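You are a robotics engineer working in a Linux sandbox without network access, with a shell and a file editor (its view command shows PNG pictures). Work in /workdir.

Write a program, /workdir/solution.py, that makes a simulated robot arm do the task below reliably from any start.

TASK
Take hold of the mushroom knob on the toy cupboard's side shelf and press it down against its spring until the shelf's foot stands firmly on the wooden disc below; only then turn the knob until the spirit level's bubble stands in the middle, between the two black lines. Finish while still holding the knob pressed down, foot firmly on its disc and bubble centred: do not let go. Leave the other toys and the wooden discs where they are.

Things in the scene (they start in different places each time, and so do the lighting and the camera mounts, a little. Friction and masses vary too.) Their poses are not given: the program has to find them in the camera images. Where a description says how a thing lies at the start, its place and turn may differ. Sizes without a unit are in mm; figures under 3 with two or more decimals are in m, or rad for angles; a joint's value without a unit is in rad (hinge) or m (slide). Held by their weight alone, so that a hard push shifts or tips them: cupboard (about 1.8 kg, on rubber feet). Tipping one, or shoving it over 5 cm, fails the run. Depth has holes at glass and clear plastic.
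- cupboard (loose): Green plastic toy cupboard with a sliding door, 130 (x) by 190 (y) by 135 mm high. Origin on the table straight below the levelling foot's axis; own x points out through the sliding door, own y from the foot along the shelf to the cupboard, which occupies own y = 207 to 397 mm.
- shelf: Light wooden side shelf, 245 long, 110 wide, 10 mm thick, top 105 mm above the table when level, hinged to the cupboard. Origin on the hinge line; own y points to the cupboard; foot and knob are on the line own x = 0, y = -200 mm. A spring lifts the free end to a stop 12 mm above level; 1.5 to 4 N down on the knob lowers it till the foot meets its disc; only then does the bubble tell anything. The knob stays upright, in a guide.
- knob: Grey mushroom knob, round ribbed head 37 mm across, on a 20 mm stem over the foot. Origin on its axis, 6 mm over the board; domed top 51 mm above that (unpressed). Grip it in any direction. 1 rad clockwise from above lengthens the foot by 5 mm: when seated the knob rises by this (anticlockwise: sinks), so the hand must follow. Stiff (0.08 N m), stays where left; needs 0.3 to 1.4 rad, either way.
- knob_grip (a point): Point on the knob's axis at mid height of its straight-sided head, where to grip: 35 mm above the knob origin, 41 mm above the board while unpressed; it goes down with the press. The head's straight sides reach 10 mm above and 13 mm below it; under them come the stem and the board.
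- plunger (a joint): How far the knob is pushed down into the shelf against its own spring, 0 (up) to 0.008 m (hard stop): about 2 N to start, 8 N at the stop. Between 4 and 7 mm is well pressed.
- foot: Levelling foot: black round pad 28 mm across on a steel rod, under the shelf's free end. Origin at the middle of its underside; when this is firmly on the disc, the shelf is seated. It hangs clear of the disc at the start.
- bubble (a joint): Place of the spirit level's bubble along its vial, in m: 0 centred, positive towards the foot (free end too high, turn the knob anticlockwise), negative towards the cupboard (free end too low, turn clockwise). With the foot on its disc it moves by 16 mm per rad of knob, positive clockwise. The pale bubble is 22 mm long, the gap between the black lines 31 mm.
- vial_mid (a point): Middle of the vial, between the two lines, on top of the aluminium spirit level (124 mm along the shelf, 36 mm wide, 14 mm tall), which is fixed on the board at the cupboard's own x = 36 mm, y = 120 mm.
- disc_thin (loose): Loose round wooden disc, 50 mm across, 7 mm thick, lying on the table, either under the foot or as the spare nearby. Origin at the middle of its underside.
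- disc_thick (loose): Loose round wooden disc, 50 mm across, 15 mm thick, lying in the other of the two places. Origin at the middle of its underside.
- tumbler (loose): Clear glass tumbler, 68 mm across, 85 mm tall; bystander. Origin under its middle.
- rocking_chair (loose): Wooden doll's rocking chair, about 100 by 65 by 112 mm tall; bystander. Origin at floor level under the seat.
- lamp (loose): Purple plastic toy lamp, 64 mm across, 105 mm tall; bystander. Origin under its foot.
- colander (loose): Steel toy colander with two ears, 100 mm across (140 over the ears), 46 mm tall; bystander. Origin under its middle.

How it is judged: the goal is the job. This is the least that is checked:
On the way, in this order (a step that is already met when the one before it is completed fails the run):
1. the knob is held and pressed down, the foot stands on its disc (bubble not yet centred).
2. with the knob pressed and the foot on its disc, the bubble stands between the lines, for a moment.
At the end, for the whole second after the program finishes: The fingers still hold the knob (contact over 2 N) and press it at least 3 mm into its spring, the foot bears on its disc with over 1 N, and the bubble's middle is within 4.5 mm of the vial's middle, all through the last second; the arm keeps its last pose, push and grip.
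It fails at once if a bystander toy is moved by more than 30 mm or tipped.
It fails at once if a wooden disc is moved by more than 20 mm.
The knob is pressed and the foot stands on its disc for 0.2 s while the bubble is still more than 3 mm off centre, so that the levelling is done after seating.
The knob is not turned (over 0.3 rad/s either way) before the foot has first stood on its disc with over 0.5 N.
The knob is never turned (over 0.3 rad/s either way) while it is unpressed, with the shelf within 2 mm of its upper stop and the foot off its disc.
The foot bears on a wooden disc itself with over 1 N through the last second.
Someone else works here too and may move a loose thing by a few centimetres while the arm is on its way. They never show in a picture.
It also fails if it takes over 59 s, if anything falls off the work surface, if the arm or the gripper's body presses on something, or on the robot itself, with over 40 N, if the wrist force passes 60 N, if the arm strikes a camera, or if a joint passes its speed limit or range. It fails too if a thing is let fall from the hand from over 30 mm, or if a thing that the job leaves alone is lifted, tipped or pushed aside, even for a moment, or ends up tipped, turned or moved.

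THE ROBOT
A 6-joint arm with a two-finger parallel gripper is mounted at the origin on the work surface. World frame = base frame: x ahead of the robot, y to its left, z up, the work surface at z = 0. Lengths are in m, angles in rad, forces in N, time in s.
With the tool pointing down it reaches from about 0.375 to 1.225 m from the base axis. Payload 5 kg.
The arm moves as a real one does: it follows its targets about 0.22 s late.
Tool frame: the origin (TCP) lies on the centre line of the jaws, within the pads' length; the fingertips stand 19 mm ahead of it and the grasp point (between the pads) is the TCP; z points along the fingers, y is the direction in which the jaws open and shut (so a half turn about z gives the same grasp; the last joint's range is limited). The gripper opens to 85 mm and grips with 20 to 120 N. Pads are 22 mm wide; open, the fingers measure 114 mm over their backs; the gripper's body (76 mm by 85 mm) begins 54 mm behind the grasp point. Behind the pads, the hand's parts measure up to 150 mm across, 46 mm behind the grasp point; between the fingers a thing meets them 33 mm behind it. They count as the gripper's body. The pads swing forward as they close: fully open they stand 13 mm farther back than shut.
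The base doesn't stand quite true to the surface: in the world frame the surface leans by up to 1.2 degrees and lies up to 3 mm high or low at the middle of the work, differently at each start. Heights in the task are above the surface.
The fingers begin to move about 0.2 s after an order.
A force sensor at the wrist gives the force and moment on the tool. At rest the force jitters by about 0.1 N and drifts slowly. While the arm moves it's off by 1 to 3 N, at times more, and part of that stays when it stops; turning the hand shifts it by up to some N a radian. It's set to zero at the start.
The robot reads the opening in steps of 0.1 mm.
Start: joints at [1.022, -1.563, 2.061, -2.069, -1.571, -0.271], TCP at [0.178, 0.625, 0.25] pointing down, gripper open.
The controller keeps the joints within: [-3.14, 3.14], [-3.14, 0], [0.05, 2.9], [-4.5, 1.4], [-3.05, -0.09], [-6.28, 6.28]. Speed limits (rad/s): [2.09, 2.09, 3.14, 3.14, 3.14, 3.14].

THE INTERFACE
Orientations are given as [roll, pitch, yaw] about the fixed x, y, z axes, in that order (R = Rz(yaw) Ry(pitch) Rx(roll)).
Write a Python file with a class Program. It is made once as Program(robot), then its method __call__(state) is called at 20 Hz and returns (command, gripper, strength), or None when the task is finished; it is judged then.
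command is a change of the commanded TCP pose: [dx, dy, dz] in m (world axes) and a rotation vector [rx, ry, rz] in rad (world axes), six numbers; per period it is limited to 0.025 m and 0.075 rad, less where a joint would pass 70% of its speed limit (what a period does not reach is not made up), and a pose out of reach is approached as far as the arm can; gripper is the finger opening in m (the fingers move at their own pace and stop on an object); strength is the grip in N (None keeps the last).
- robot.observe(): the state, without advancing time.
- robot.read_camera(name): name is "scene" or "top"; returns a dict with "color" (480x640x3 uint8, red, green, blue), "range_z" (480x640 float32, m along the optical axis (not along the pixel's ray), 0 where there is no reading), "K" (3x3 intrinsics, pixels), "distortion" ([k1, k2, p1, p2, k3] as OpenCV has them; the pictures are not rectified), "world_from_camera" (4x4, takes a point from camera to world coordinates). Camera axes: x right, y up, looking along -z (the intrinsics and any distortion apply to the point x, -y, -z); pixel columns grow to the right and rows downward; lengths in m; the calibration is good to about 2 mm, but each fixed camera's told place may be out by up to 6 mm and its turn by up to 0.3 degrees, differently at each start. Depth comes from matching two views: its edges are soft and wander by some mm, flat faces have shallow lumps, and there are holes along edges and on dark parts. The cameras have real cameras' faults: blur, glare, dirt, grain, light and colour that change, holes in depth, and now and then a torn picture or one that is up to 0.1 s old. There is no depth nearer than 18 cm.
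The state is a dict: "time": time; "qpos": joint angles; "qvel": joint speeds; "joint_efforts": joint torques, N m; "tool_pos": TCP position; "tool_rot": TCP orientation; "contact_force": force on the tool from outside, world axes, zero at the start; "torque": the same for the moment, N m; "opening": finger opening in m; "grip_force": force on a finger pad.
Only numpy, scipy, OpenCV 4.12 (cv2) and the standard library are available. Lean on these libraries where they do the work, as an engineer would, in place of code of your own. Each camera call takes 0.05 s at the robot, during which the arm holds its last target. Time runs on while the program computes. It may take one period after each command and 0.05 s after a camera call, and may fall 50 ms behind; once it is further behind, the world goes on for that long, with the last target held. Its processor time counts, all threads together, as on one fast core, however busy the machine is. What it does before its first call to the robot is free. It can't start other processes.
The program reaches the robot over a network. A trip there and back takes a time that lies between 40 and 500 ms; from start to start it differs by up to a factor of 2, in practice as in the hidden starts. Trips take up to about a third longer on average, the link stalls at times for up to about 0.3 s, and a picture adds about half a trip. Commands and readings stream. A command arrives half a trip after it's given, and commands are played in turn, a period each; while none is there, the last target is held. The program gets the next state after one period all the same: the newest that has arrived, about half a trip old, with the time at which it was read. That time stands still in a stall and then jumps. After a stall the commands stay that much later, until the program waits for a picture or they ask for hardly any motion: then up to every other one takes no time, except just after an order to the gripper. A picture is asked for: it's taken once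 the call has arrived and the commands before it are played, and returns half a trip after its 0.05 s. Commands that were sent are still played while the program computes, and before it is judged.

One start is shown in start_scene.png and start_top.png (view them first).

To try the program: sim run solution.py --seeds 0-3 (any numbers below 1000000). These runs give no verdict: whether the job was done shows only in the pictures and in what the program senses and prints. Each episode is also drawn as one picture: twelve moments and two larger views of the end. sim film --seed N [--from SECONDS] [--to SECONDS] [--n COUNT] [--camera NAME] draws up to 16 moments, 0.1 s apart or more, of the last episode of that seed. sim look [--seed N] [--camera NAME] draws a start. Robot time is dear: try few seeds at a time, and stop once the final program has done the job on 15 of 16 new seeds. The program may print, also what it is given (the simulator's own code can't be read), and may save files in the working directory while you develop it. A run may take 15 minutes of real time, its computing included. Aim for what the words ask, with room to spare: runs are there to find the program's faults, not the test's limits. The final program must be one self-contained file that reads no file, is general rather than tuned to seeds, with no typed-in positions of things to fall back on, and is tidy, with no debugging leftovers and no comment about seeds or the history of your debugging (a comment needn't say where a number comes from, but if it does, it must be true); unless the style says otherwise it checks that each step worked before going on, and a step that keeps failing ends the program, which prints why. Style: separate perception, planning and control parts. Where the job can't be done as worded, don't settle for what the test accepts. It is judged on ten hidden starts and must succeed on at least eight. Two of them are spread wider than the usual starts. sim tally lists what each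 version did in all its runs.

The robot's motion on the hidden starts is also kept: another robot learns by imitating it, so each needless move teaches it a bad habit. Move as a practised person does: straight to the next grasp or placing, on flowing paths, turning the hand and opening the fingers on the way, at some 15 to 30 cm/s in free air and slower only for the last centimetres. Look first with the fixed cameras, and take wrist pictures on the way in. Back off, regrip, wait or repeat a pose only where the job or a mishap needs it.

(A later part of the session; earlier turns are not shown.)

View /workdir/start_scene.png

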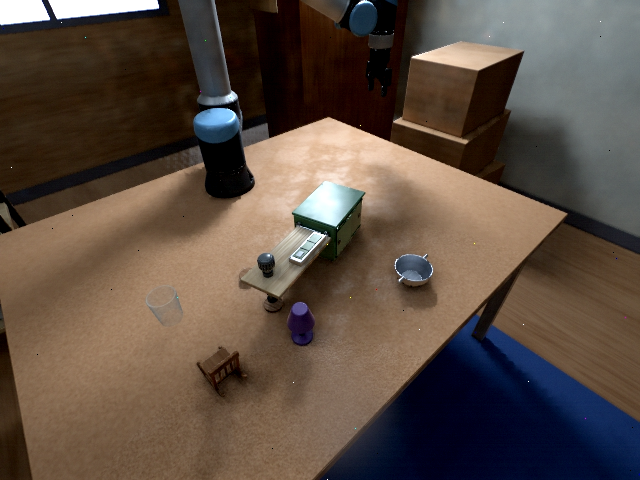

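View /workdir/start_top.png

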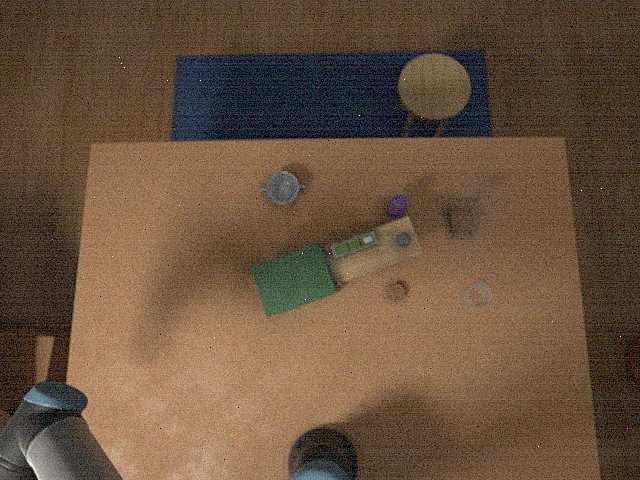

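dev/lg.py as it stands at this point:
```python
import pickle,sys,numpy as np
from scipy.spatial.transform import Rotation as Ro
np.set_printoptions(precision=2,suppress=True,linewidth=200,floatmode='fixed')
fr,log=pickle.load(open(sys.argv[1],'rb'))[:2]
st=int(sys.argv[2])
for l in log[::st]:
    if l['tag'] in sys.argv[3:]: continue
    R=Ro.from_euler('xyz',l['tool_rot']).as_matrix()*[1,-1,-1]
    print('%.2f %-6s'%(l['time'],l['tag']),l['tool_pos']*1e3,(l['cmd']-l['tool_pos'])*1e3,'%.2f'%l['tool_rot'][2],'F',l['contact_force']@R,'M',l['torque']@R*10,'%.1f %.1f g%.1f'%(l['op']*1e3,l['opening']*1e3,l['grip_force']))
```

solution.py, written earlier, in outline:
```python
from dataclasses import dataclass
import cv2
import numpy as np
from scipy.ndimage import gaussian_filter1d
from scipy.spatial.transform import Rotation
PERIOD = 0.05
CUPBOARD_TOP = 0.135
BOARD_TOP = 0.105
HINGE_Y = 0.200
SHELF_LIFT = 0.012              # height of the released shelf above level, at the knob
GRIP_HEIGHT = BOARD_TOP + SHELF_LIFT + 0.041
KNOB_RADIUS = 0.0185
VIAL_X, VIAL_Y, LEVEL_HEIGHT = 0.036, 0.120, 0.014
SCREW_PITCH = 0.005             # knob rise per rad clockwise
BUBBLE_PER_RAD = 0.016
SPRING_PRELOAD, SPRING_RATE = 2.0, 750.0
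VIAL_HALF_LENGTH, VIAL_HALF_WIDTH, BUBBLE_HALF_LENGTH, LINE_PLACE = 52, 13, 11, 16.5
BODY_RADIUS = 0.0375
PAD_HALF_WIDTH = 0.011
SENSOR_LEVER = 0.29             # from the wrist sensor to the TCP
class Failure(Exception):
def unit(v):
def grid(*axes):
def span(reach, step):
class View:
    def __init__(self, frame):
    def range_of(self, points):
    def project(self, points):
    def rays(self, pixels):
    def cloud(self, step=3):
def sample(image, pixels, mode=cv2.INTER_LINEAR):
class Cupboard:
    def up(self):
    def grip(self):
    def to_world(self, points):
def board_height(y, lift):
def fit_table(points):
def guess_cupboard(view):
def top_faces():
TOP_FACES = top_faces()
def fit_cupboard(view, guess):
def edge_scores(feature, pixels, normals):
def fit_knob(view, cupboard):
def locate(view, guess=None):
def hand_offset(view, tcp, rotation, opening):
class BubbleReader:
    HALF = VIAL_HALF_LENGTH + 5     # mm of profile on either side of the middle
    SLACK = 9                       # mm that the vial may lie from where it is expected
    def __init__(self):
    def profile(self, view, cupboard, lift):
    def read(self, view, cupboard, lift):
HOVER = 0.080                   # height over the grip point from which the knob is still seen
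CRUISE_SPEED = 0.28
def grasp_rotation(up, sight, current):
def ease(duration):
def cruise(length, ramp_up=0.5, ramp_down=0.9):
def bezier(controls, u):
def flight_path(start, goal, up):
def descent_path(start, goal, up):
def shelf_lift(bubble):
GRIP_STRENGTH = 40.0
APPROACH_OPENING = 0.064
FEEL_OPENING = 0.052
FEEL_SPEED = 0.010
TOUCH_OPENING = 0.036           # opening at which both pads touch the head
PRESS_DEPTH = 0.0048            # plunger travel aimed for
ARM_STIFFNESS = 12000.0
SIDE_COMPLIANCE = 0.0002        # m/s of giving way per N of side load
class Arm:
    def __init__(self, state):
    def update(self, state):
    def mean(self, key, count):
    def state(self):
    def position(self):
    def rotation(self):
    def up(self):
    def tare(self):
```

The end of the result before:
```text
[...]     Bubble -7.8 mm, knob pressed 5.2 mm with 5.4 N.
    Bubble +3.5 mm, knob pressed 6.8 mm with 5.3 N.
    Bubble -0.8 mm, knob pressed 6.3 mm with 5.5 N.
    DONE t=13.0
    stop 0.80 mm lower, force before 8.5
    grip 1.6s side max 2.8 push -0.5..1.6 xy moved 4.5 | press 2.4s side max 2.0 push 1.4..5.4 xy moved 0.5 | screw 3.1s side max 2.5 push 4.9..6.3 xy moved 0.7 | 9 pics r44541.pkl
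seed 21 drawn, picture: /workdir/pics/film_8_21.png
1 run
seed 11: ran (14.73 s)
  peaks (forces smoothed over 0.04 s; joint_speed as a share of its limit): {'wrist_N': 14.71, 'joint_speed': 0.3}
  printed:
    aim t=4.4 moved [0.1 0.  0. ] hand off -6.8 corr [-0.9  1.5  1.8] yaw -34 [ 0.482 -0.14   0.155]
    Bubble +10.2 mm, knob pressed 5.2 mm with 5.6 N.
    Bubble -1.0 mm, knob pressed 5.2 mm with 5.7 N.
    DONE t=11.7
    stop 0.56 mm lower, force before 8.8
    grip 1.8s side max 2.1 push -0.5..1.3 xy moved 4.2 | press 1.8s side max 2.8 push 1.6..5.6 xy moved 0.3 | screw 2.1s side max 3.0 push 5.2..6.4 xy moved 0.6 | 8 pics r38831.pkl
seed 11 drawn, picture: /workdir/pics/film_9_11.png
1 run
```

```bash
cd /workdir; cat > dev/v5.py <<'E'
import sys; sys.path.insert(0,'.')
from solution import *
import pickle
B=BubbleReader(); rows=[]
for p in sys.argv[1:]:
    fr,log=pickle.load(open(p,'rb')); k={}; row=[]
    for f in fr[:2]: k[f['name']]=locate(View(f))
    for f in fr[2:8]:
        v=View(f); c=k[f['name']]
        u,w=v.project(c.to_world(np.array([.01,.05,.17]))).astype(int)
        im=cv2.resize(f['color'][w-45:w+45,u-50:u+50,::-1],None,fx=3.2,fy=3.2,interpolation=cv2.INTER_CUBIC)
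        try: b='%.1f'%(1e3*B.read(v,c,0.001))
        except Failure: b='-'
        cv2.putText(im,f['name']+' '+f['tag']+' '+b,(5,20),0,.6,(255,255,0),2); row.append(im)
    while len(row)<6: row.append(im*0)
    rows.append(np.hstack(row))
cv2.imwrite('dev/v.png',np.vstack(rows))
E
python3 dev/v5.py data/r40916.pkl data/r40601.pkl data/r44541.pkl data/r38831.pkl; python3 dev/lg.py data/r38831.pkl 1 follow descend | cut -c1-150
```

View /workdir/dev/v.png

```text
5.70 grip   [ 483.20 -132.99  156.95] [ 0.02 -0.00 -0.47] 1.11 F [-0.71  0.38  0.14] M [ 0.16 -0.17  0.12] 51.5 61.0 g0.0
5.75 grip   [ 483.21 -133.01  156.75] [ 0.02  0.02 -0.26] 1.11 F [-0.35  0.26  0.29] M [ 0.12 -0.15  0.07] 51.0 59.1 g0.0
5.80 grip   [ 483.22 -132.99  156.65] [ 0.00  0.01 -0.17] 1.11 F [-0.30  0.10  0.18] M [ 0.12 -0.12  0.10] 50.5 57.0 g0.0
5.85 grip   [ 483.21 -133.02  156.57] [ 0.01  0.03 -0.08] 1.11 F [-0.18  0.28  0.22] M [ 0.12 -0.14 -0.07] 50.0 55.1 g0.0
5.90 grip   [ 483.22 -132.99  156.51] [ 0.00  0.01 -0.02] 1.11 F [-0.16  0.14  0.34] M [ 0.09 -0.04 -0.02] 49.5 53.5 g0.0
5.95 grip   [ 483.22 -133.02  156.50] [ 0.00  0.04 -0.02] 1.11 F [-0.08  0.17  0.07] M [ 0.01 -0.17 -0.10] 49.0 52.4 g0.0
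6.00 grip   [ 483.24 -133.02  156.50] [-0.01  0.03 -0.01] 1.11 F [-0.24  0.34  0.30] M [ 0.10 -0.11 -0.03] 48.5 52.0 g0.0
6.05 grip   [ 483.24 -133.00  156.48] [-0.02  0.01  0.01] 1.11 F [-0.03  0.24  0.33] M [-0.04 -0.11  0.01] 48.0 51.5 g0.0
6.10 grip   [ 483.24 -133.02  156.48] [-0.01  0.03  0.00] 1.11 F [-0.30  0.29  0.27] M [ 0.12 -0.12  0.10] 47.5 51.1 g0.0
6.15 grip   [ 483.24 -133.02  156.47] [-0.01  0.03  0.01] 1.11 F [-0.01  0.21  0.40] M [ 0.20 -0.17 -0.09] 47.0 50.5 g0.0
6.20 grip   [ 483.23 -133.01  156.47] [-0.00  0.02  0.02] 1.11 F [-0.32  0.29  0.38] M [ 0.16 -0.03  0.05] 46.5 50.0 g0.0
6.25 grip   [ 483.23 -133.00  156.46] [-0.00  0.01  0.03] 1.11 F [-0.06  0.13  0.31] M [ 0.16 -0.02 -0.15] 46.0 49.5 g0.0
6.30 grip   [ 483.24 -133.03  156.47] [-0.01  0.04  0.01] 1.11 F [-0.11  0.04  0.13] M [ 0.12 -0.25  0.04] 45.5 49.0 g0.0
6.35 grip   [ 483.23 -133.02  156.47] [-0.01  0.03  0.01] 1.11 F [-0.28  0.37  0.24] M [ 0.18 -0.04 -0.03] 45.0 48.5 g0.0
6.40 grip   [ 483.24 -133.02  156.47] [-0.01  0.03  0.02] 1.11 F [-0.10  0.19  0.20] M [ 0.19 -0.09 -0.13] 44.5 48.0 g0.0
6.45 grip   [ 483.23 -133.00  156.45] [-0.01  0.02  0.03] 1.11 F [-0.26  0.40  0.54] M [ 0.14 -0.04  0.08] 44.0 47.5 g0.0
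6.50 grip   [ 483.23 -133.01  156.47] [-0.00  0.02  0.02] 1.11 F [-0.13  0.35  0.26] M [ 0.12 -0.12 -0.00] 43.5 47.0 g0.0
6.55 grip   [ 483.23 -133.01  156.47] [-0.01  0.02  0.01] 1.11 F [-0.08  0.44  0.39] M [ 0.05 -0.28  0.06] 43.0 46.5 g0.0
6.60 grip   [ 483.23 -133.01  156.46] [-0.01  0.03  0.02] 1.11 F [-0.15  0.36  0.13] M [ 0.07 -0.17  0.02] 42.5 46.0 g0.0
6.65 grip   [ 483.22 -133.00  156.45] [0.00 0.01 0.04] 1.11 F [-0.16  0.26  0.15] M [ 0.19 -0.21 -0.04] 42.0 45.6 g0.0
6.70 grip   [ 483.25 -133.05  156.48] [0.09 0.00 0.01] 1.11 F [-0.05 -0.30  0.37] M [-1.67 -0.10  0.14] 42.0 45.0 g0.3
6.75 grip   [ 483.34 -133.08  156.57] [ 0.35 -0.15 -0.08] 1.11 F [ 0.04 -0.84  0.94] M [-3.62 -0.38  0.14] 41.9 44.5 g0.6
6.80 grip   [ 483.38 -133.10  156.60] [ 0.85 -0.39 -0.10] 1.11 F [-0.09 -1.65  0.49] M [-5.02 -0.30  0.04] 41.6 44.0 g0.9
6.85 grip   [ 483.43 -133.17  156.66] [ 1.46 -0.66 -0.16] 1.11 F [ 0.08 -1.97  0.70] M [-6.07 -0.20  0.06] 41.0 43.6 g1.1
6.90 grip   [ 483.47 -133.17  156.69] [ 2.12 -1.00 -0.18] 1.11 F [-0.29 -1.72  1.16] M [-5.64 -0.05  0.09] 39.9 43.1 g1.0
6.95 grip   [ 483.50 -133.21  156.70] [ 2.76 -1.29 -0.19] 1.11 F [ 0.01 -1.52  1.22] M [-5.35 -0.04  0.08] 38.6 42.5 g0.9
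7.00 grip   [ 483.59 -133.24  156.68] [ 3.20 -1.54 -0.17] 1.11 F [ 0.10 -1.37  1.56] M [-4.40  0.14  0.01] 37.3 42.0 g0.8
7.05 grip   [ 483.80 -133.33  156.67] [ 3.34 -1.62 -0.16] 1.11 F [ 0.13 -0.31  1.15] M [-2.82 -0.42 -0.01] 36.4 42.0 g0.5
7.10 grip   [ 484.07 -133.44  156.60] [ 3.19 -1.57 -0.08] 1.11 F [-0.41  0.52  0.37] M [ 0.03 -0.12  0.04] 36.0 41.9 g0.0
7.15 grip   [ 484.43 -133.61  156.49] [ 2.84 -1.41  0.03] 1.11 F [0.18 0.54 0.26] M [ 0.30 -0.09 -0.00] 24.0 41.6 g0.0
7.20 grip   [ 484.96 -133.88  156.50] [ 2.30 -1.13  0.02] 1.11 F [-0.20  0.40  0.26] M [ 0.07 -0.06  0.17] 24.0 41.0 g0.0
7.25 grip   [ 485.50 -134.16  156.51] [ 1.76 -0.85  0.01] 1.11 F [0.28 0.45 0.35] M [ 0.12 -0.06 -0.04] 24.0 39.9 g0.0
7.30 grip   [ 486.01 -134.41  156.49] [ 1.25 -0.60  0.03] 1.11 F [-0.47  0.38  0.06] M [ 0.12 -0.33 -0.04] 24.0 38.7 g0.0
7.35 grip   [ 486.43 -134.64  156.51] [ 0.83 -0.37  0.01] 1.11 F [-0.01  0.52 -0.30] M [-0.07 -0.25 -0.06] 24.0 37.3 g0.0
7.40 grip   [ 486.73 -134.78  156.50] [ 0.53 -0.24  0.02] 1.11 F [ 0.07  0.71 -0.03] M [ 0.03 -0.09  0.00] 24.0 36.4 g0.0
7.45 grip   [ 486.92 -134.88  156.51] [ 0.34 -0.13  0.00] 1.11 F [-0.20  1.37  0.84] M [ 2.61  0.44 -0.04] 24.0 36.0 g0.4
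7.50 press  [ 487.02 -134.95  156.49] [ 0.23 -0.07 -0.18] 1.11 F [-0.89  2.05  1.89] M [5.33 2.35 0.11] 24.0 34.9 g39.6
7.55 press  [ 487.07 -134.97  156.48] [ 0.16 -0.04 -0.57] 1.11 F [-1.14  2.63  1.85] M [6.23 2.55 0.12] 24.0 34.9 g39.6
7.60 press  [ 487.12 -135.00  156.48] [ 0.10 -0.02 -1.16] 1.11 F [-1.30  2.66  2.01] M [ 6.62  2.78 -0.04] 24.0 34.9 g39.7
7.65 press  [ 487.14 -135.01  156.47] [ 0.06 -0.02 -1.95] 1.11 F [-1.18  2.65  1.90] M [7.13 2.77 0.05] 24.0 34.9 g39.7
7.70 press  [ 487.14 -135.04  156.46] [ 0.03  0.01 -2.94] 1.11 F [-1.26  2.76  2.02] M [7.28 2.92 0.09] 24.0 34.9 g39.7
7.75 press  [ 487.15 -135.03  156.40] [ 0.00 -0.00 -3.88] 1.11 F [-1.22  2.69  2.17] M [ 7.41  2.84 -0.07] 24.0 34.9 g39.7
7.80 press  [ 487.12 -135.02  156.25] [ 0.01 -0.02 -4.39] 1.11 F [-1.14  2.89  2.18] M [7.64 2.83 0.23] 24.0 34.9 g39.7
7.85 press  [ 487.15 -135.04  156.01] [-0.04  0.00 -4.59] 1.11 F [-1.16  2.81  2.07] M [7.47 2.95 0.05] 24.0 34.9 g39.7
7.90 press  [ 487.14 -135.07  155.61] [-0.05  0.03 -4.58] 1.11 F [-1.64  3.14  2.05] M [7.50 2.88 0.30] 24.0 34.9 g39.7
7.95 press  [ 487.13 -135.06  155.02] [-0.06  0.01 -4.37] 1.11 F [-1.03  3.27  2.30] M [7.38 2.83 0.08] 24.0 34.9 g39.7
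8.00 press  [ 487.13 -135.09  154.31] [-0.08  0.04 -3.97] 1.11 F [-1.14  2.93  2.81] M [7.20 2.94 0.06] 24.0 34.9 g39.7
8.05 press  [ 487.11 -135.09  153.57] [-0.08  0.05 -3.71] 1.11 F [-1.84  2.70  2.01] M [6.72 2.96 0.06] 24.0 34.9 g39.7
8.10 press  [ 487.10 -135.09  152.90] [-0.08  0.04 -3.59] 1.11 F [-1.16  2.57  2.41] M [6.45 3.11 0.29] 24.0 34.9 g39.7
8.15 press  [ 487.06 -135.08  152.27] [-0.06  0.03 -3.68] 1.11 F [-0.93  2.08  2.15] M [6.17 2.88 0.01] 24.0 34.9 g39.7
8.20 press  [ 487.06 -135.09  151.77] [-0.08  0.03 -3.79] 1.11 F [-0.96  2.01  2.36] M [5.97 2.71 0.19] 24.0 34.9 g39.7
8.25 press  [ 487.05 -135.10  151.29] [-0.08  0.04 -3.91] 1.11 F [-1.19  2.30  2.35] M [5.73 2.56 0.15] 24.0 34.9 g39.7
8.30 press  [ 487.04 -135.11  150.88] [-0.09  0.04 -3.93] 1.11 F [-1.21  2.15  2.65] M [5.53 2.46 0.19] 24.0 34.9 g39.7
8.35 press  [ 487.03 -135.09  150.40] [-0.09  0.02 -3.92] 1.11 F [-1.17  2.05  2.31] M [5.40 2.22 0.16] 24.0 34.9 g39.7
8.40 press  [ 487.04 -135.13  149.90] [-0.12  0.06 -3.85] 1.11 F [-1.06  2.06  2.52] M [5.25 2.14 0.09] 24.0 34.9 g39.7
8.45 press  [ 487.04 -135.15  149.38] [-0.13  0.07 -3.80] 1.11 F [-1.12  2.10  2.56] M [4.79 1.84 0.05] 24.0 34.9 g39.7
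8.50 press  [ 487.05 -135.14  148.79] [-0.14  0.06 -3.71] 1.11 F [-0.77  1.30  2.33] M [3.06 1.94 0.04] 24.0 34.9 g39.7
8.55 press  [ 487.03 -135.15  148.25] [-0.13  0.07 -3.66] 1.11 F [-1.02  1.20  2.70] M [3.35 2.10 0.16] 24.0 34.9 g39.7
8.60 press  [ 487.02 -135.18  147.74] [-0.13  0.09 -3.66] 1.11 F [-1.34  1.53  2.54] M [3.36 2.41 0.22] 24.0 34.9 g39.7
8.65 press  [ 487.05 -135.18  147.26] [-0.16  0.09 -3.59] 1.11 F [-1.11  1.44  2.91] M [3.25 2.47 0.27] 24.0 34.9 g39.7
8.70 press  [ 487.01 -135.20  146.76] [-0.13  0.10 -3.49] 1.11 F [-1.06  1.40  2.90] M [3.22 2.48 0.37] 24.0 34.9 g39.7
8.75 press  [ 487.00 -135.22  146.29] [-0.13  0.11 -3.43] 1.11 F [-1.11  1.56  2.75] M [3.37 2.69 0.38] 24.0 34.9 g39.7
8.80 press  [ 487.00 -135.20  145.82] [-0.13  0.09 -3.28] 1.11 F [-1.11  1.43  3.53] M [3.31 2.02 0.10] 24.0 34.9 g39.8
8.85 press  [ 487.01 -135.21  145.36] [-0.16  0.10 -3.03] 1.11 F [-1.28  1.66  3.78] M [3.63 2.01 0.08] 24.0 34.9 g39.8
8.90 press  [ 487.01 -135.22  144.88] [-0.17  0.11 -2.67] 1.11 F [-0.95  1.65  3.80] M [3.78 1.79 0.30] 24.0 34.9 g39.8
8.95 press  [ 487.00 -135.22  144.43] [-0.17  0.11 -2.34] 1.11 F [-1.15  1.69  4.38] M [4.01 1.88 0.04] 24.0 34.9 g39.8
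9.00 press  [ 487.00 -135.25  144.02] [-0.18  0.14 -2.04] 1.11 F [-0.80  1.48  4.53] M [4.52 1.77 0.28] 24.0 34.9 g39.9
9.05 press  [ 487.01 -135.26  143.64] [-0.21  0.15 -1.69] 1.11 F [-0.90  2.18  4.91] M [4.65 1.80 0.18] 24.0 34.9 g39.9
9.10 press  [ 487.00 -135.28  143.28] [-0.21  0.17 -1.41] 1.11 F [-1.23  1.64  4.96] M [4.87 1.72 0.25] 24.0 34.9 g39.9
9.15 press  [ 487.01 -135.29  143.01] [-0.23  0.17 -1.20] 1.11 F [-1.08  1.67  5.20] M [4.85 1.69 0.12] 24.0 34.9 g40.0
9.20 press  [ 487.00 -135.29  142.76] [-0.24  0.18 -0.97] 1.11 F [-0.96  1.69  5.58] M [5.08 1.60 0.21] 24.0 34.9 g40.0
9.25 press  [ 487.00 -135.29  142.58] [-0.24  0.18 -0.79] 1.11 F [-1.11  1.94  5.61] M [5.18 1.59 0.22] 24.0 34.9 g40.0
9.30 press  [ 487.01 -135.29  142.46] [-0.27  0.19 -0.62] 1.11 F [-0.72  2.07  5.83] M [5.06 1.49 0.32] 24.0 34.9 g40.0
9.35 screw  [ 487.01 -135.32  142.37] [-0.28  0.21 -0.54] 1.11 F [-0.60  1.82  5.71] M [5.14 1.40 0.40] 24.0 34.9 g40.0
9.60 screw  [ 486.97 -135.33  142.13] [-0.26  0.23 -0.32] 1.11 F [-0.57  1.90  6.01] M [4.78 1.32 0.34] 24.0 34.9 g40.0
9.65 screw  [ 486.97 -135.31  142.11] [-0.27  0.21 -0.35] 1.11 F [-0.51  1.82  6.05] M [4.69 1.47 0.22] 24.0 34.9 g40.0
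9.70 screw  [ 486.95 -135.30  142.10] [-0.26  0.20 -0.39] 1.11 F [-0.90  1.81  6.04] M [4.57 1.35 0.25] 24.0 34.9 g40.0
9.75 screw  [ 486.98 -135.32  142.14] [-0.30  0.22 -0.49] 1.11 F [-0.65  2.12  6.05] M [4.58 1.41 0.26] 24.0 34.9 g40.0
9.80 screw  [ 486.95 -135.31  142.10] [-0.28  0.21 -0.54] 1.11 F [-0.79  1.99  6.10] M [4.46 1.46 0.13] 24.0 34.9 g40.0
9.85 screw  [ 486.94 -135.32  142.11] [-0.28  0.22 -0.64] 1.11 F [-0.84  1.91  6.31] M [ 4.35  1.42 -0.01] 24.0 34.9 g40.1
9.90 screw  [ 486.96 -135.33  142.11] [-0.31  0.24 -0.75] 1.11 F [-1.04  1.77  5.95] M [ 4.15  1.34 -0.51] 24.0 34.9 g40.1
9.95 screw  [ 486.94 -135.33  142.08] [-0.30  0.23 -0.83] 1.12 F [-1.02  2.13  6.50] M [ 4.28  1.39 -0.66] 24.0 34.9 g40.1
10.00 screw  [ 486.92 -135.33  142.04] [-0.29  0.24 -0.92] 1.12 F [-0.32  1.84  5.81] M [ 4.33  1.44 -0.77] 24.0 34.9 g40.1
10.05 screw  [ 486.92 -135.34  141.99] [-0.30  0.25 -1.01] 1.13 F [-0.95  1.60  5.98] M [ 4.43  1.45 -0.83] 24.0 34.9 g40.1
10.10 screw  [ 486.91 -135.34  141.93] [-0.31  0.24 -1.09] 1.15 F [0.38 1.34 6.16] M [ 4.42  1.40 -0.71] 24.0 34.9 g40.1
10.15 screw  [ 486.88 -135.32  141.82] [-0.28  0.23 -1.12] 1.16 F [-0.00  1.56  6.17] M [ 4.66  1.44 -0.78] 24.0 34.9 g40.1
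10.20 screw  [ 486.86 -135.30  141.74] [-0.28  0.21 -1.19] 1.18 F [-0.88  1.71  5.51] M [ 5.01  1.31 -0.62] 24.0 34.9 g40.1
10.25 screw  [ 486.87 -135.32  141.66] [-0.30  0.23 -1.27] 1.20 F [-0.78  1.36  5.80] M [ 4.96  1.28 -0.69] 24.0 34.9 g40.1
10.30 screw  [ 486.83 -135.33  141.52] [-0.28  0.23 -1.29] 1.22 F [-1.05  1.23  5.88] M [ 4.93  1.25 -0.77] 24.0 34.9 g40.1
10.35 screw  [ 486.83 -135.31  141.42] [-0.29  0.22 -1.34] 1.25 F [-0.74  1.65  5.56] M [ 5.79  1.23 -0.85] 24.0 34.9 g40.1
10.40 screw  [ 486.81 -135.31  141.27] [-0.29  0.22 -1.35] 1.27 F [-0.73  1.70  6.14] M [ 5.84  1.19 -0.69] 24.0 34.9 g40.1
10.45 screw  [ 486.81 -135.31  141.15] [-0.30  0.22 -1.38] 1.30 F [0.41 2.29 5.80] M [ 6.27  0.96 -0.92] 24.0 34.9 g40.1
10.50 screw  [ 486.78 -135.30  140.99] [-0.29  0.21 -1.37] 1.33 F [0.05 1.37 5.45] M [ 6.19  0.98 -0.93] 24.0 34.9 g40.1
10.55 screw  [ 486.74 -135.31  140.84] [-0.27  0.21 -1.36] 1.36 F [0.15 1.50 5.73] M [ 7.07  0.90 -0.74] 24.0 34.9 g40.1
10.60 screw  [ 486.74 -135.30  140.68] [-0.28  0.21 -1.34] 1.39 F [-0.66  2.03  6.01] M [ 7.38  0.84 -0.94] 24.0 34.9 g40.1
10.65 screw  [ 486.71 -135.29  140.51] [-0.28  0.20 -1.29] 1.42 F [0.07 2.72 6.25] M [ 7.45  0.50 -0.80] 24.0 34.9 g40.1
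10.70 screw  [ 486.68 -135.27  140.35] [-0.27  0.18 -1.25] 1.45 F [0.08 2.65 6.38] M [ 7.75  0.52 -0.97] 24.0 34.9 g40.1
10.75 screw  [ 486.65 -135.27  140.18] [-0.26  0.18 -1.19] 1.48 F [-0.30  2.46  5.85] M [ 7.91  0.19 -0.90] 24.0 34.9 g40.1
10.80 screw  [ 486.64 -135.28  140.03] [-0.28  0.19 -1.13] 1.51 F [-0.03  2.75  5.83] M [ 7.91  0.12 -0.92] 24.0 34.9 g40.1
10.85 screw  [ 486.62 -135.30  139.89] [-0.28  0.21 -1.07] 1.54 F [-0.33  2.90  5.51] M [ 8.64 -0.23 -0.91] 24.0 34.9 g40.1
10.90 screw  [ 486.58 -135.28  139.73] [-0.27  0.19 -0.97] 1.57 F [0.93 2.71 5.45] M [ 8.65 -0.35 -0.91] 24.0 34.9 g40.1
10.95 screw  [ 486.55 -135.26  139.58] [-0.26  0.17 -0.88] 1.59 F [-0.25  1.69  5.88] M [ 7.88 -0.03 -0.66] 24.0 34.9 g40.1
11.00 screw  [ 486.55 -135.28  139.49] [-0.29  0.19 -0.83] 1.62 F [0.69 1.98 5.89] M [ 8.46 -0.35 -0.85] 24.0 34.9 g40.1
11.05 screw  [ 486.55 -135.28  139.37] [-0.31  0.19 -0.74] 1.64 F [-0.13  2.40  6.65] M [ 8.56 -0.38 -0.81] 24.0 34.9 g40.1
11.10 screw  [ 486.51 -135.28  139.26] [-0.29  0.19 -0.63] 1.66 F [0.05 2.79 5.71] M [ 8.70 -0.64 -0.75] 24.0 34.9 g40.1
11.15 screw  [ 486.48 -135.29  139.16] [-0.29  0.19 -0.53] 1.68 F [0.83 2.22 5.62] M [ 8.29 -0.46 -0.87] 24.0 34.9 g40.1
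11.20 screw  [ 486.47 -135.30  139.10] [-0.30  0.20 -0.47] 1.70 F [0.04 2.20 5.87] M [ 8.17 -0.35 -1.00] 24.0 34.9 g40.1
11.25 screw  [ 486.48 -135.32  139.05] [-0.33  0.21 -0.42] 1.71 F [-0.77  1.79  5.69] M [ 6.63  0.28 -0.93] 24.0 34.9 g40.1
11.30 screw  [ 486.47 -135.32  138.99] [-0.34  0.22 -0.37] 1.72 F [-0.19  1.15  5.83] M [ 6.80  0.08 -0.95] 24.0 34.9 g40.1
11.35 screw  [ 486.46 -135.34  138.98] [-0.35  0.23 -0.36] 1.73 F [0.01 1.49 6.22] M [ 6.74 -0.07 -0.85] 24.0 34.9 g40.1
11.40 screw  [ 486.43 -135.34  138.94] [-0.34  0.23 -0.31] 1.74 F [-0.28  1.66  5.93] M [ 6.41 -0.02 -0.91] 24.0 34.9 g40.1
11.45 run    [ 486.42 -135.35  138.94] [-0.34  0.23 -0.36] 1.74 F [-0.25  1.46  5.90] M [ 6.34  0.04 -0.95] 24.0 34.9 g40.1
12.28 run    [ 486.32 -135.36  138.93] [-0.25  0.24 -0.40] 1.75 F [-0.10  1.11  6.07] M [ 5.13  0.09 -0.83] 24.0 34.9 g40.1
12.33 run    [ 486.33 -135.38  138.94] [-0.28  0.26 -0.46] 1.75 F [-0.50  0.91  5.90] M [ 5.31  0.40 -0.76] 24.0 34.9 g40.1
12.38 run    [ 486.32 -135.37  138.94] [-0.28  0.24 -0.51] 1.75 F [-0.11  0.89  5.98] M [ 5.28  0.29 -0.86] 24.0 34.9 g40.1
12.43 run    [ 486.31 -135.36  138.91] [-0.28  0.23 -0.53] 1.75 F [-0.10  0.92  5.85] M [ 5.20  0.20 -0.96] 24.0 34.9 g40.1
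12.48 run    [ 486.30 -135.35  138.90] [-0.29  0.22 -0.57] 1.75 F [-0.04  0.95  5.99] M [ 5.35  0.29 -0.92] 24.0 34.9 g40.1
12.53 run    [ 486.31 -135.39  138.90] [-0.31  0.24 -0.63] 1.75 F [-0.20  1.20  6.15] M [ 5.16  0.31 -0.89] 24.0 34.9 g40.1
12.58 run    [ 486.29 -135.38  138.86] [-0.31  0.24 -0.63] 1.75 F [-0.37  1.01  5.98] M [ 5.19  0.26 -0.80] 24.0 34.9 g40.1
12.63 run    [ 486.29 -135.37  138.82] [-0.31  0.22 -0.65] 1.75 F [-0.27  0.78  5.99] M [ 4.94  0.40 -0.90] 24.0 34.9 g40.1
12.68 run    [ 486.29 -135.42  138.80] [-0.33  0.26 -0.67] 1.75 F [-0.43  0.93  5.85] M [ 4.82  0.25 -0.76] 24.0 34.9 g40.1
12.73 run    [ 486.29 -135.41  138.77] [-0.33  0.26 -0.69] 1.75 F [-0.44  0.85  5.97] M [ 4.56  0.18 -0.79] 24.0 34.9 g40.1
12.78 run    [ 486.28 -135.40  138.72] [-0.33  0.24 -0.69] 1.75 F [-0.37  0.88  5.98] M [ 4.73  0.23 -0.83] 24.0 34.9 g40.1
12.83 run    [ 486.28 -135.41  138.67] [-0.35  0.25 -0.69] 1.75 F [-0.34  0.80  6.26] M [ 4.44  0.18 -0.81] 24.0 34.9 g40.1
12.88 run    [ 486.27 -135.41  138.64] [-0.35  0.24 -0.71] 1.75 F [-0.37  0.49  6.17] M [ 4.42  0.38 -0.82] 24.0 34.9 g40.1
12.93 run    [ 486.25 -135.41  138.57] [-0.34  0.24 -0.69] 1.75 F [-0.23  0.86  6.27] M [ 4.32  0.30 -0.71] 24.0 34.9 g40.1
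12.98 run    [ 486.24 -135.44  138.53] [-0.34  0.27 -0.70] 1.75 F [-0.33  0.84  6.23] M [ 4.24  0.33 -0.88] 24.0 34.9 g40.2
13.03 run    [ 486.23 -135.45  138.49] [-0.34  0.27 -0.71] 1.75 F [-0.37  0.72  6.23] M [ 4.18  0.28 -0.84] 24.0 34.9 g40.2
13.08 run    [ 486.22 -135.44  138.44] [-0.34  0.26 -0.71] 1.75 F [-0.16  0.89  6.33] M [ 4.17  0.15 -0.75] 24.0 34.9 g40.2
13.13 run    [ 486.24 -135.44  138.40] [-0.37  0.26 -0.72] 1.75 F [0.00 0.85 7.28] M [ 4.38 -0.33 -0.82] 24.0 34.9 g40.2
13.18 run    [ 486.25 -135.49  138.39] [-0.39  0.30 -0.76] 1.75 F [0.27 0.68 7.98] M [ 4.76 -0.57 -0.83] 24.0 34.9 g40.3
13.23 run    [ 486.26 -135.47  138.35] [-0.41  0.29 -0.78] 1.75 F [0.26 1.02 8.46] M [ 5.36 -1.01 -0.75] 24.0 34.9 g40.3
13.28 run    [ 486.28 -135.51  138.38] [-0.46  0.33 -0.85] 1.75 F [0.40 1.19 9.57] M [ 5.74 -1.36 -0.59] 24.0 34.9 g40.4
13.33 run    [ 486.30 -135.53  138.34] [-0.47  0.35 -0.81] 1.75 F [ 0.59  1.26 10.13] M [ 6.10 -1.93 -0.68] 24.0 34.9 g40.4
```

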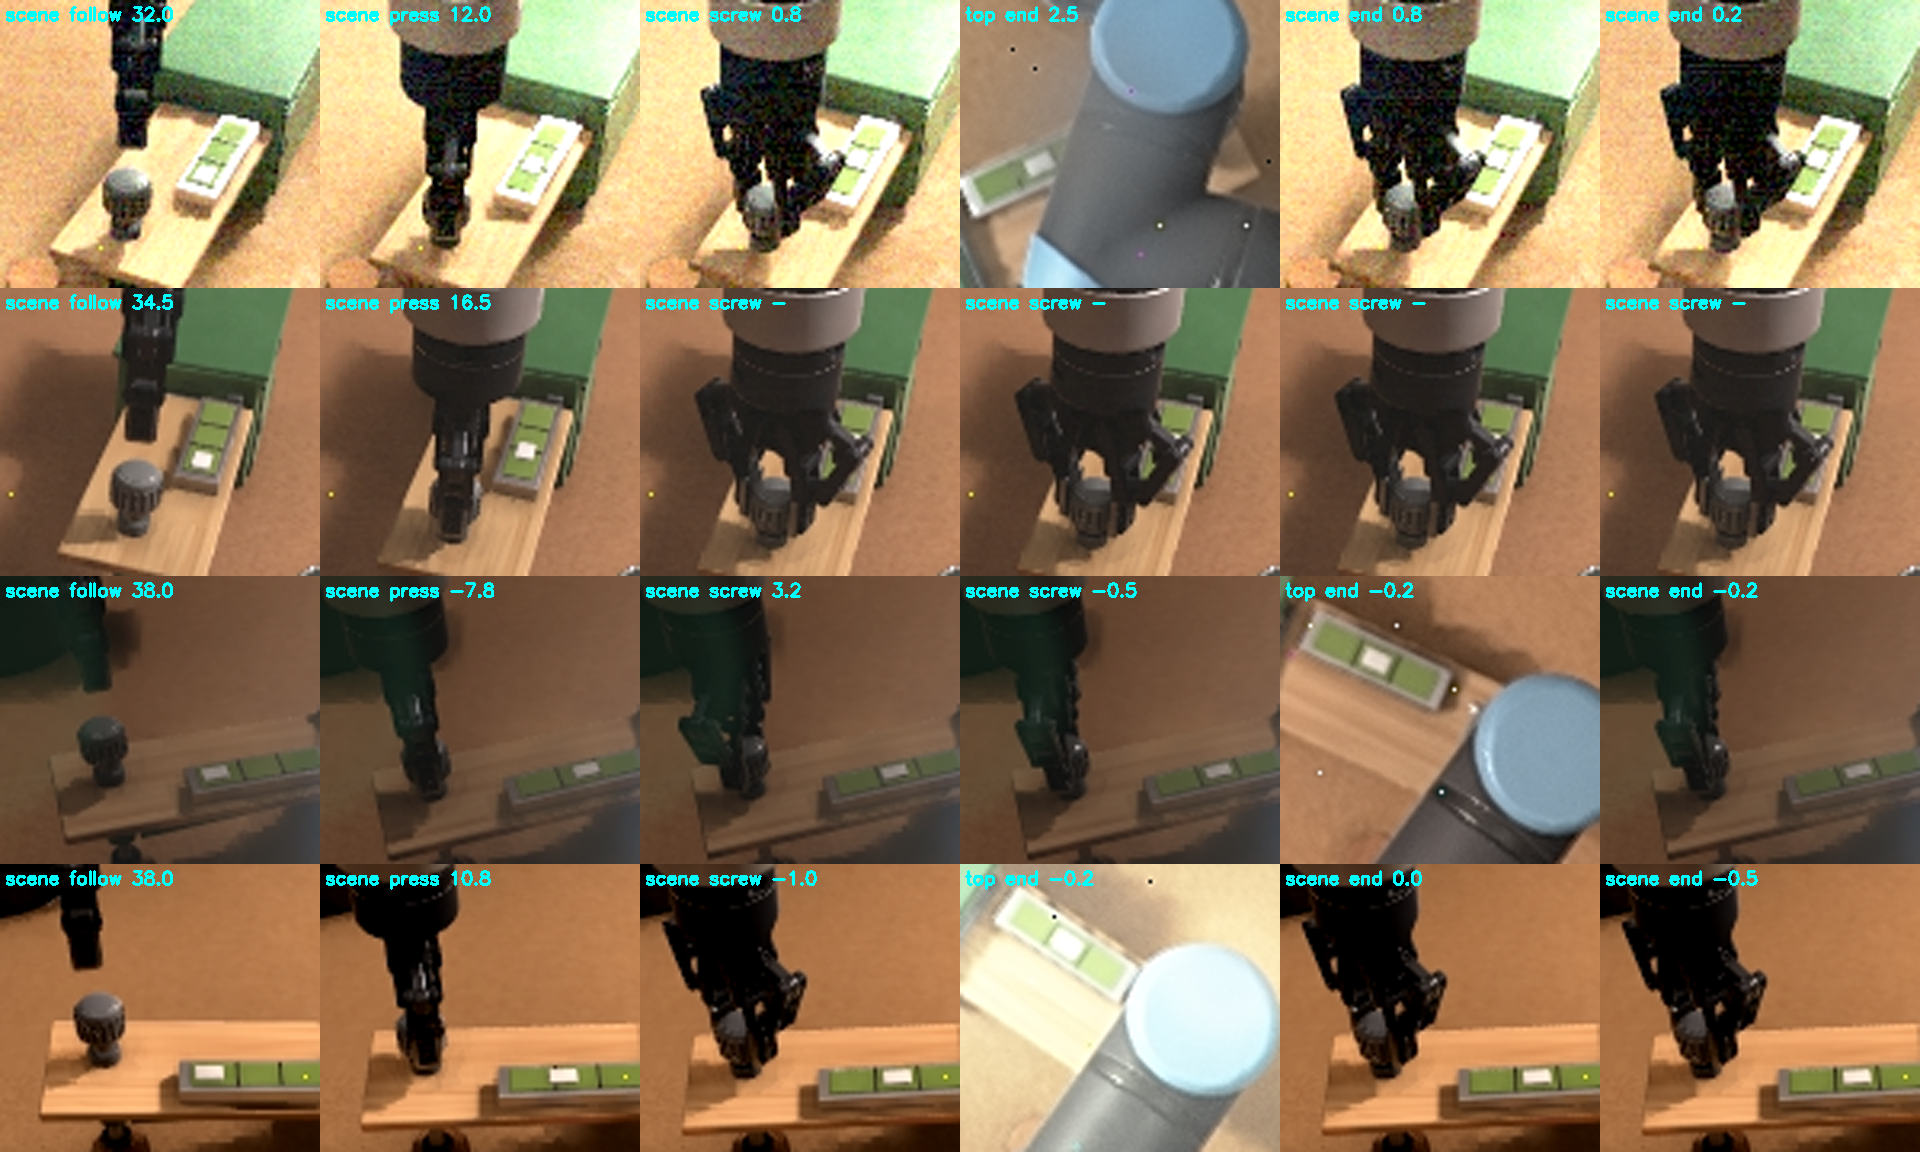

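```bash
cd /workdir; cat > dev/t3.py <<'E'
import sys; sys.path.insert(0,'.')
import solution; from solution import *
import pickle,glob,inspect
exec(inspect.getsource(BubbleReader).replace('span(38,','span(42,'))
B=BubbleReader()
for p in sorted(glob.glob('data/*.pkl')):
    fr=pickle.load(open(p,'rb'))
    if 'p'!=p[5]: fr=fr[0][:3]
    out={}
    for f in fr:
        v=View(f)
        try:
            if f['name'] not in out: out[f['name']]=[locate(v)]
            c=out[f['name']][0]; m=c.to_world(np.array([.036,.12,.125])); d=v.eye-m; foot=c.to_world(np.array([.036,.11,.125]))-m
            if len(out[f['name']])==1: out[f['name']].append(round(d@unit(foot)/d[2],2))
            out[f['name']].append(float(B.read(v,c,.012)*1e3))
        except Failure as e: print(e)
    print(p,{k:np.round(v[1:],2).tolist() for k,v in out.items()})
E
python3 dev/t3.py; python3 dev/lg.py data/r44541.pkl 2 follow descend | cut -c1-150
```

```text
data/p0_897.pkl {'top': [-0.05, 38.0, 38.0, 38.0], 'scene': [0.98, 36.75, 36.75, 36.5]}
data/p1_893.pkl {'top': [0.01, 38.25, 38.25, 38.0], 'scene': [0.86, 36.25, 36.25, 36.25]}
data/p2_890.pkl {'top': [0.06, 37.25, 37.25, 37.25], 'scene': [1.3, 34.25, 34.5, 34.5]}
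data/p3_895.pkl {'top': [-0.01, 38.5, 38.5, 38.5], 'scene': [1.01, 37.5, 37.25, 37.25]}
data/q4091.pkl {'top': [0.06, 37.25], 'scene': [1.3, 34.75, 34.25]}
data/r38831.pkl {'top': [0.07, 37.75], 'scene': [0.04, 38.25, 38.0]}
data/r40601.pkl {'top': [0.02, 38.25], 'scene': [1.34, 36.5, 36.5]}
data/r40916.pkl {'top': [0.06, 37.25], 'scene': [1.3, 34.25, 34.25]}
data/r44541.pkl {'top': [0.02, 38.25], 'scene': [0.27, 39.0, 39.0]}
5.56 grip   [ 447.86 -132.06  163.47] [-0.01 -0.02 -0.36] 1.08 F [-0.28 -0.15  0.07] M [-0.30 -0.21  0.12] 51.5 59.5 g0.0
5.66 grip   [ 447.86 -132.07  163.23] [-0.01 -0.02 -0.13] 1.08 F [ 0.28 -0.32  0.17] M [-0.37 -0.13  0.02] 50.5 55.4 g0.0
5.76 grip   [ 447.86 -132.09  163.16] [-0.00  0.00 -0.06] 1.08 F [ 0.22 -0.26 -0.11] M [-0.09 -0.07  0.13] 49.5 52.5 g0.0
5.86 grip   [ 447.86 -132.09  163.11] [-0.00  0.01 -0.00] 1.08 F [-0.00 -0.34  0.07] M [-0.13 -0.20 -0.07] 48.5 51.6 g0.0
5.96 grip   [ 447.87 -132.08  163.10] [-0.01 -0.01  0.00] 1.08 F [-0.21 -0.03  0.21] M [-0.16 -0.29  0.03] 47.5 50.5 g0.0
6.06 grip   [ 447.87 -132.08  163.11] [-0.01 -0.01 -0.00] 1.08 F [-0.10 -0.28  0.13] M [-0.15 -0.19 -0.19] 46.5 49.6 g0.0
6.16 grip   [ 447.87 -132.10  163.10] [-0.02  0.02  0.00] 1.08 F [-0.10 -0.04  0.20] M [-0.05 -0.28 -0.07] 45.5 48.6 g0.0
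6.26 grip   [ 447.88 -132.10  163.12] [-0.03  0.01 -0.02] 1.08 F [ 0.08 -0.13  0.22] M [-0.19 -0.23 -0.04] 44.5 47.6 g0.0
6.36 grip   [ 447.87 -132.08  163.10] [-0.01 -0.01 -0.00] 1.08 F [-0.08 -0.09 -0.03] M [-0.13 -0.24 -0.03] 43.5 46.6 g0.0
6.46 grip   [ 447.91 -132.13  163.15] [ 0.07 -0.02 -0.05] 1.08 F [-0.13 -1.12  0.92] M [-3.10 -0.07  0.08] 43.0 45.6 g0.5
6.56 grip   [ 448.05 -132.22  163.29] [ 0.86 -0.42 -0.20] 1.08 F [-0.48 -2.63  0.89] M [-6.37  0.54  0.10] 42.6 44.6 g1.1
6.66 grip   [ 448.13 -132.29  163.35] [ 2.20 -1.11 -0.28] 1.08 F [-0.71 -3.06  0.82] M [-8.30  1.15 -0.01] 40.6 43.6 g1.4
6.76 grip   [ 448.41 -132.42  163.41] [ 3.17 -1.64 -0.35] 1.08 F [-0.43 -2.28  1.35] M [-6.86  0.80 -0.01] 37.5 43.1 g1.2
6.86 grip   [ 449.02 -132.75  163.29] [ 3.05 -1.58 -0.23] 1.08 F [ 0.15 -0.29  0.82] M [-1.78 -0.57  0.03] 36.0 42.6 g0.3
6.96 grip   [ 449.97 -133.19  163.10] [ 2.11 -1.13 -0.05] 1.08 F [ 0.30 -0.08 -0.11] M [-0.50 -0.09  0.08] 24.0 40.8 g0.0
7.06 grip   [ 451.05 -133.79  163.12] [ 1.02 -0.54 -0.07] 1.08 F [-0.39 -1.29  0.40] M [-3.11  0.49  0.07] 24.0 37.9 g0.5
7.16 grip   [ 451.79 -134.22  163.22] [ 0.29 -0.11 -0.17] 1.08 F [-0.14 -1.68  1.25] M [-3.43  0.29 -0.01] 24.0 36.1 g0.5
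7.26 press  [ 452.04 -134.38  163.22] [ 0.02  0.05 -0.77] 1.08 F [-0.37 -0.51  1.53] M [-0.56  0.34  0.06] 24.0 34.9 g39.6
7.36 press  [ 452.11 -134.37  163.18] [-0.07  0.03 -2.13] 1.08 F [-0.51 -0.04  1.69] M [0.68 0.81 0.08] 24.0 34.9 g39.7
7.46 press  [ 452.13 -134.39  163.05] [-0.12  0.04 -4.00] 1.08 F [-0.25  0.06  1.83] M [1.06 0.55 0.09] 24.0 34.9 g39.7
7.56 press  [ 452.14 -134.41  162.52] [-0.16  0.06 -4.53] 1.08 F [-0.29 -0.00  2.26] M [ 1.53  0.98 -0.06] 24.0 34.9 g39.7
7.66 press  [ 452.16 -134.45  161.39] [-0.18  0.09 -3.91] 1.08 F [-0.14  0.09  2.52] M [1.69 1.40 0.24] 24.0 34.9 g39.7
7.76 press  [ 452.10 -134.46  159.92] [-0.15  0.09 -3.40] 1.08 F [-1.09  0.37  2.48] M [1.45 1.95 0.25] 24.0 34.9 g39.8
7.86 press  [ 452.08 -134.46  158.77] [-0.16  0.07 -3.50] 1.08 F [-0.84 -0.07  2.58] M [1.41 2.34 0.16] 24.0 34.9 g39.8
7.96 press  [ 452.07 -134.48  157.90] [-0.18  0.09 -3.67] 1.08 F [-0.75  0.37  2.36] M [1.66 2.55 0.12] 24.0 34.9 g39.8
8.06 press  [ 452.05 -134.49  156.93] [-0.19  0.08 -3.68] 1.08 F [-1.19  0.33  2.10] M [1.59 2.56 0.16] 24.0 34.9 g39.8
8.16 press  [ 452.03 -134.51  155.87] [-0.20  0.08 -3.69] 1.08 F [-0.49  0.36  2.52] M [1.40 2.44 0.16] 24.0 34.9 g39.8
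8.26 press  [ 452.02 -134.54  154.84] [-0.21  0.11 -3.59] 1.08 F [-1.03 -0.03  2.52] M [1.21 2.48 0.13] 24.0 34.9 g39.8
8.36 press  [ 452.00 -134.56  153.82] [-0.22  0.11 -3.58] 1.08 F [-1.59 -0.19  2.47] M [1.14 2.74 0.23] 24.0 34.9 g39.8
8.46 press  [ 451.98 -134.60  152.81] [-0.23  0.14 -3.43] 1.08 F [-1.86  0.06  2.91] M [1.23 3.15 0.19] 24.0 34.9 g39.8
8.56 press  [ 451.96 -134.59  151.81] [-0.23  0.11 -2.98] 1.08 F [-1.32 -0.15  3.06] M [1.23 3.74 0.36] 24.0 34.9 g39.8
8.66 press  [ 451.93 -134.62  150.86] [-0.23  0.12 -3.02] 1.08 F [-1.63 -0.11  2.70] M [1.15 3.98 0.24] 24.0 34.9 g39.8
8.76 press  [ 451.90 -134.66  150.01] [-0.23  0.14 -3.37] 1.08 F [-1.84 -0.02  2.74] M [1.16 4.34 0.31] 24.0 34.9 g39.8
8.86 press  [ 451.89 -134.66  149.27] [-0.25  0.11 -3.38] 1.08 F [-1.87 -0.03  3.07] M [1.26 4.52 0.23] 24.0 34.9 g39.8
8.96 press  [ 451.87 -134.70  148.35] [-0.26  0.13 -2.98] 1.08 F [-1.88  0.23  3.13] M [1.29 4.85 0.25] 24.0 34.9 g39.9
9.06 press  [ 451.83 -134.75  147.34] [-0.25  0.15 -2.81] 1.08 F [-2.35  0.26  3.25] M [1.14 5.37 0.38] 24.0 34.9 g39.9
9.16 press  [ 451.78 -134.74  146.51] [-0.24  0.11 -2.82] 1.08 F [-1.75 -0.02  3.47] M [1.23 5.53 0.26] 24.0 34.9 g39.9
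9.26 press  [ 451.78 -134.81  145.83] [-0.27  0.16 -2.63] 1.08 F [-1.59  0.58  4.04] M [1.72 4.73 0.04] 24.0 34.9 g39.9
9.36 press  [ 451.77 -134.81  145.08] [-0.28  0.14 -2.04] 1.08 F [-1.90  0.31  4.24] M [2.07 4.68 0.23] 24.0 34.9 g40.0
9.46 press  [ 451.74 -134.85  144.32] [-0.28  0.17 -1.49] 1.08 F [-1.89  0.47  4.96] M [2.36 4.62 0.34] 24.0 34.9 g40.0
9.56 press  [ 451.73 -134.91  143.83] [-0.30  0.21 -0.92] 1.08 F [-1.51  0.54  5.52] M [2.76 4.43 0.36] 24.0 34.9 g40.1
9.66 screw  [ 451.71 -134.93  143.49] [-0.30  0.21 -0.56] 1.08 F [-1.78  0.46  5.54] M [2.94 4.30 0.25] 24.0 34.9 g40.1
9.93 screw  [ 451.66 -134.98  143.26] [-0.28  0.25 -0.26] 1.08 F [-1.79  0.79  5.73] M [2.74 4.12 0.14] 24.0 34.9 g40.1
10.03 screw  [ 451.68 -134.97  143.28] [-0.32  0.23 -0.16] 1.08 F [-1.52  0.77  5.68] M [ 2.92  3.98 -0.03] 24.0 34.9 g40.1
10.12 screw  [ 451.66 -134.98  143.29] [-0.32  0.23  0.02] 1.08 F [-1.78  0.63  5.91] M [2.64 3.94 0.83] 24.0 34.9 g40.1
10.22 screw  [ 451.63 -135.01  143.33] [-0.31  0.24  0.19] 1.07 F [-2.50  0.43  5.57] M [2.79 3.85 1.10] 24.0 34.9 g40.1
10.32 screw  [ 451.62 -135.00  143.44] [-0.32  0.23  0.35] 1.05 F [-1.76  0.50  6.00] M [2.73 3.87 1.04] 24.0 34.9 g40.1
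10.43 screw  [ 451.57 -135.00  143.57] [-0.29  0.22  0.49] 1.02 F [-1.56  0.98  5.86] M [3.36 3.53 1.25] 24.0 34.9 g40.1
10.53 screw  [ 451.55 -135.02  143.78] [-0.30  0.23  0.56] 0.97 F [-2.45  0.65  5.02] M [3.78 3.51 1.25] 24.0 34.9 g40.1
10.62 screw  [ 451.51 -134.99  144.00] [-0.28  0.21  0.62] 0.93 F [-1.28  0.96  5.91] M [4.39 3.61 1.31] 24.0 34.9 g40.1
10.72 screw  [ 451.46 -134.96  144.22] [-0.26  0.18  0.64] 0.87 F [-2.28  0.92  6.24] M [4.60 3.59 1.25] 24.0 34.9 g40.1
10.82 screw  [ 451.44 -134.98  144.51] [-0.28  0.20  0.56] 0.82 F [-2.16  0.77  5.95] M [5.08 3.63 1.34] 24.0 34.9 g40.1
10.93 screw  [ 451.42 -134.98  144.78] [-0.29  0.21  0.44] 0.77 F [-2.07  1.38  5.70] M [5.04 3.79 1.33] 24.0 34.9 g40.1
11.03 screw  [ 451.36 -134.94  144.99] [-0.27  0.18  0.32] 0.72 F [-2.08  1.57  5.52] M [5.46 3.87 1.34] 24.0 34.9 g40.1
11.12 screw  [ 451.34 -134.94  145.22] [-0.29  0.18  0.13] 0.68 F [-1.80  0.33  5.22] M [5.78 3.95 1.44] 24.0 34.9 g40.1
11.22 screw  [ 451.31 -134.93  145.38] [-0.30  0.19 -0.03] 0.64 F [-1.78  1.03  5.36] M [5.66 3.98 1.32] 24.0 34.9 g40.1
11.32 screw  [ 451.24 -134.91  145.48] [-0.27  0.18 -0.13] 0.62 F [-1.96  0.62  5.66] M [5.63 3.93 1.29] 24.0 34.9 g40.1
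11.43 screw  [ 451.23 -134.90  145.55] [-0.29  0.19 -0.20] 0.61 F [-1.95  1.07  5.40] M [5.48 3.87 1.24] 24.0 34.9 g40.1
11.69 screw  [ 451.15 -134.89  145.61] [-0.25  0.18 -0.29] 0.60 F [-1.58  0.45  5.46] M [4.67 3.55 1.25] 24.0 34.9 g40.1
11.79 screw  [ 451.12 -134.90  145.61] [-0.26  0.20 -0.38] 0.60 F [-1.73  0.38  5.73] M [4.41 3.26 1.30] 24.0 34.9 g40.1
11.89 screw  [ 451.13 -134.89  145.63] [-0.29  0.20 -0.55] 0.60 F [-1.72  0.27  5.49] M [4.37 3.31 1.25] 24.0 34.9 g40.1
11.99 screw  [ 451.12 -134.91  145.62] [-0.31  0.22 -0.71] 0.61 F [-1.57  0.29  5.84] M [3.54 2.81 0.15] 24.0 34.9 g40.1
12.08 screw  [ 451.11 -134.91  145.55] [-0.33  0.23 -0.84] 0.62 F [-1.44  0.07  5.68] M [ 2.74  2.91 -0.24] 24.0 34.9 g40.1
12.19 screw  [ 451.08 -134.93  145.44] [-0.32  0.24 -0.91] 0.65 F [-1.56  0.33  5.55] M [ 2.15  2.47 -0.48] 24.0 34.9 g40.1
12.29 screw  [ 451.07 -134.94  145.30] [-0.33  0.25 -0.91] 0.68 F [-1.37 -0.59  5.93] M [ 1.40  2.52 -0.46] 24.0 34.9 g40.1
12.39 screw  [ 451.06 -134.96  145.14] [-0.33  0.27 -0.84] 0.71 F [-1.18 -1.18  5.77] M [ 0.60  2.29 -0.59] 24.0 34.9 g40.1
12.49 screw  [ 451.08 -134.97  145.00] [-0.35  0.27 -0.73] 0.75 F [-1.66 -0.59  5.41] M [-0.05  2.04 -0.44] 24.0 34.9 g40.1
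12.59 screw  [ 451.08 -134.99  144.87] [-0.36  0.29 -0.60] 0.78 F [-1.11 -1.21  5.66] M [-0.87  1.93 -0.42] 24.0 34.9 g40.1
12.69 screw  [ 451.07 -135.00  144.78] [-0.36  0.29 -0.52] 0.80 F [-1.33 -0.50  5.35] M [-1.20  2.08 -0.57] 24.0 34.9 g40.1
12.79 screw  [ 451.07 -135.01  144.71] [-0.35  0.29 -0.45] 0.81 F [-0.88 -0.79  5.56] M [-1.40  1.99 -0.57] 24.0 34.9 g40.1
13.55 run    [ 451.06 -135.04  144.67] [-0.34  0.31 -0.51] 0.82 F [-1.32 -1.04  5.61] M [-1.32  1.82 -0.43] 24.0 34.9 g40.1
13.65 run    [ 451.07 -135.04  144.71] [-0.36  0.30 -0.64] 0.82 F [-1.02 -1.07  5.65] M [-1.32  1.83 -0.35] 24.0 34.9 g40.1
13.75 run    [ 451.07 -135.04  144.67] [-0.36  0.29 -0.71] 0.82 F [-1.27 -1.04  5.37] M [-1.32  1.76 -0.58] 24.0 34.9 g40.1
13.85 run    [ 451.06 -135.08  144.62] [-0.36  0.32 -0.76] 0.82 F [-1.18 -1.16  5.71] M [-1.27  1.85 -0.49] 24.0 34.9 g40.1
13.95 run    [ 451.06 -135.06  144.52] [-0.36  0.30 -0.76] 0.82 F [-1.18 -0.82  5.63] M [-1.17  1.68 -0.28] 24.0 34.9 g40.1
14.05 run    [ 451.06 -135.05  144.43] [-0.37  0.28 -0.77] 0.82 F [-1.30 -0.98  6.00] M [-1.13  1.83 -0.44] 24.0 34.9 g40.1
14.15 run    [ 451.05 -135.07  144.33] [-0.36  0.28 -0.77] 0.82 F [-1.29 -1.16  6.00] M [-1.00  1.69 -0.49] 24.0 34.9 g40.1
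14.25 run    [ 451.06 -135.08  144.23] [-0.37  0.29 -0.77] 0.82 F [-1.28 -1.04  6.03] M [-0.63  1.69 -0.49] 24.0 34.9 g40.1
14.35 run    [ 451.05 -135.09  144.13] [-0.37  0.29 -0.77] 0.82 F [-1.36 -0.91  5.87] M [-0.70  1.84 -0.52] 24.0 34.9 g40.1
14.45 run    [ 451.07 -135.11  144.05] [-0.39  0.31 -0.79] 0.82 F [-1.21 -0.65  5.91] M [-0.38  1.73 -0.41] 24.0 34.9 g40.1
14.55 run    [ 451.03 -135.10  143.93] [-0.36  0.29 -0.77] 0.82 F [-1.21 -0.77  7.00] M [ 0.01  1.53 -0.38] 24.0 34.9 g40.1
14.65 run    [ 451.11 -135.14  143.93] [-0.45  0.33 -0.87] 0.82 F [-1.26 -0.40  8.21] M [ 1.70  1.58 -0.21] 24.0 34.9 g40.3
14.75 run    [ 451.13 -135.18  143.86] [-0.47  0.38 -0.84] 0.82 F [-1.16  0.36  9.82] M [ 3.39  1.40 -0.51] 24.0 34.9 g40.5
```

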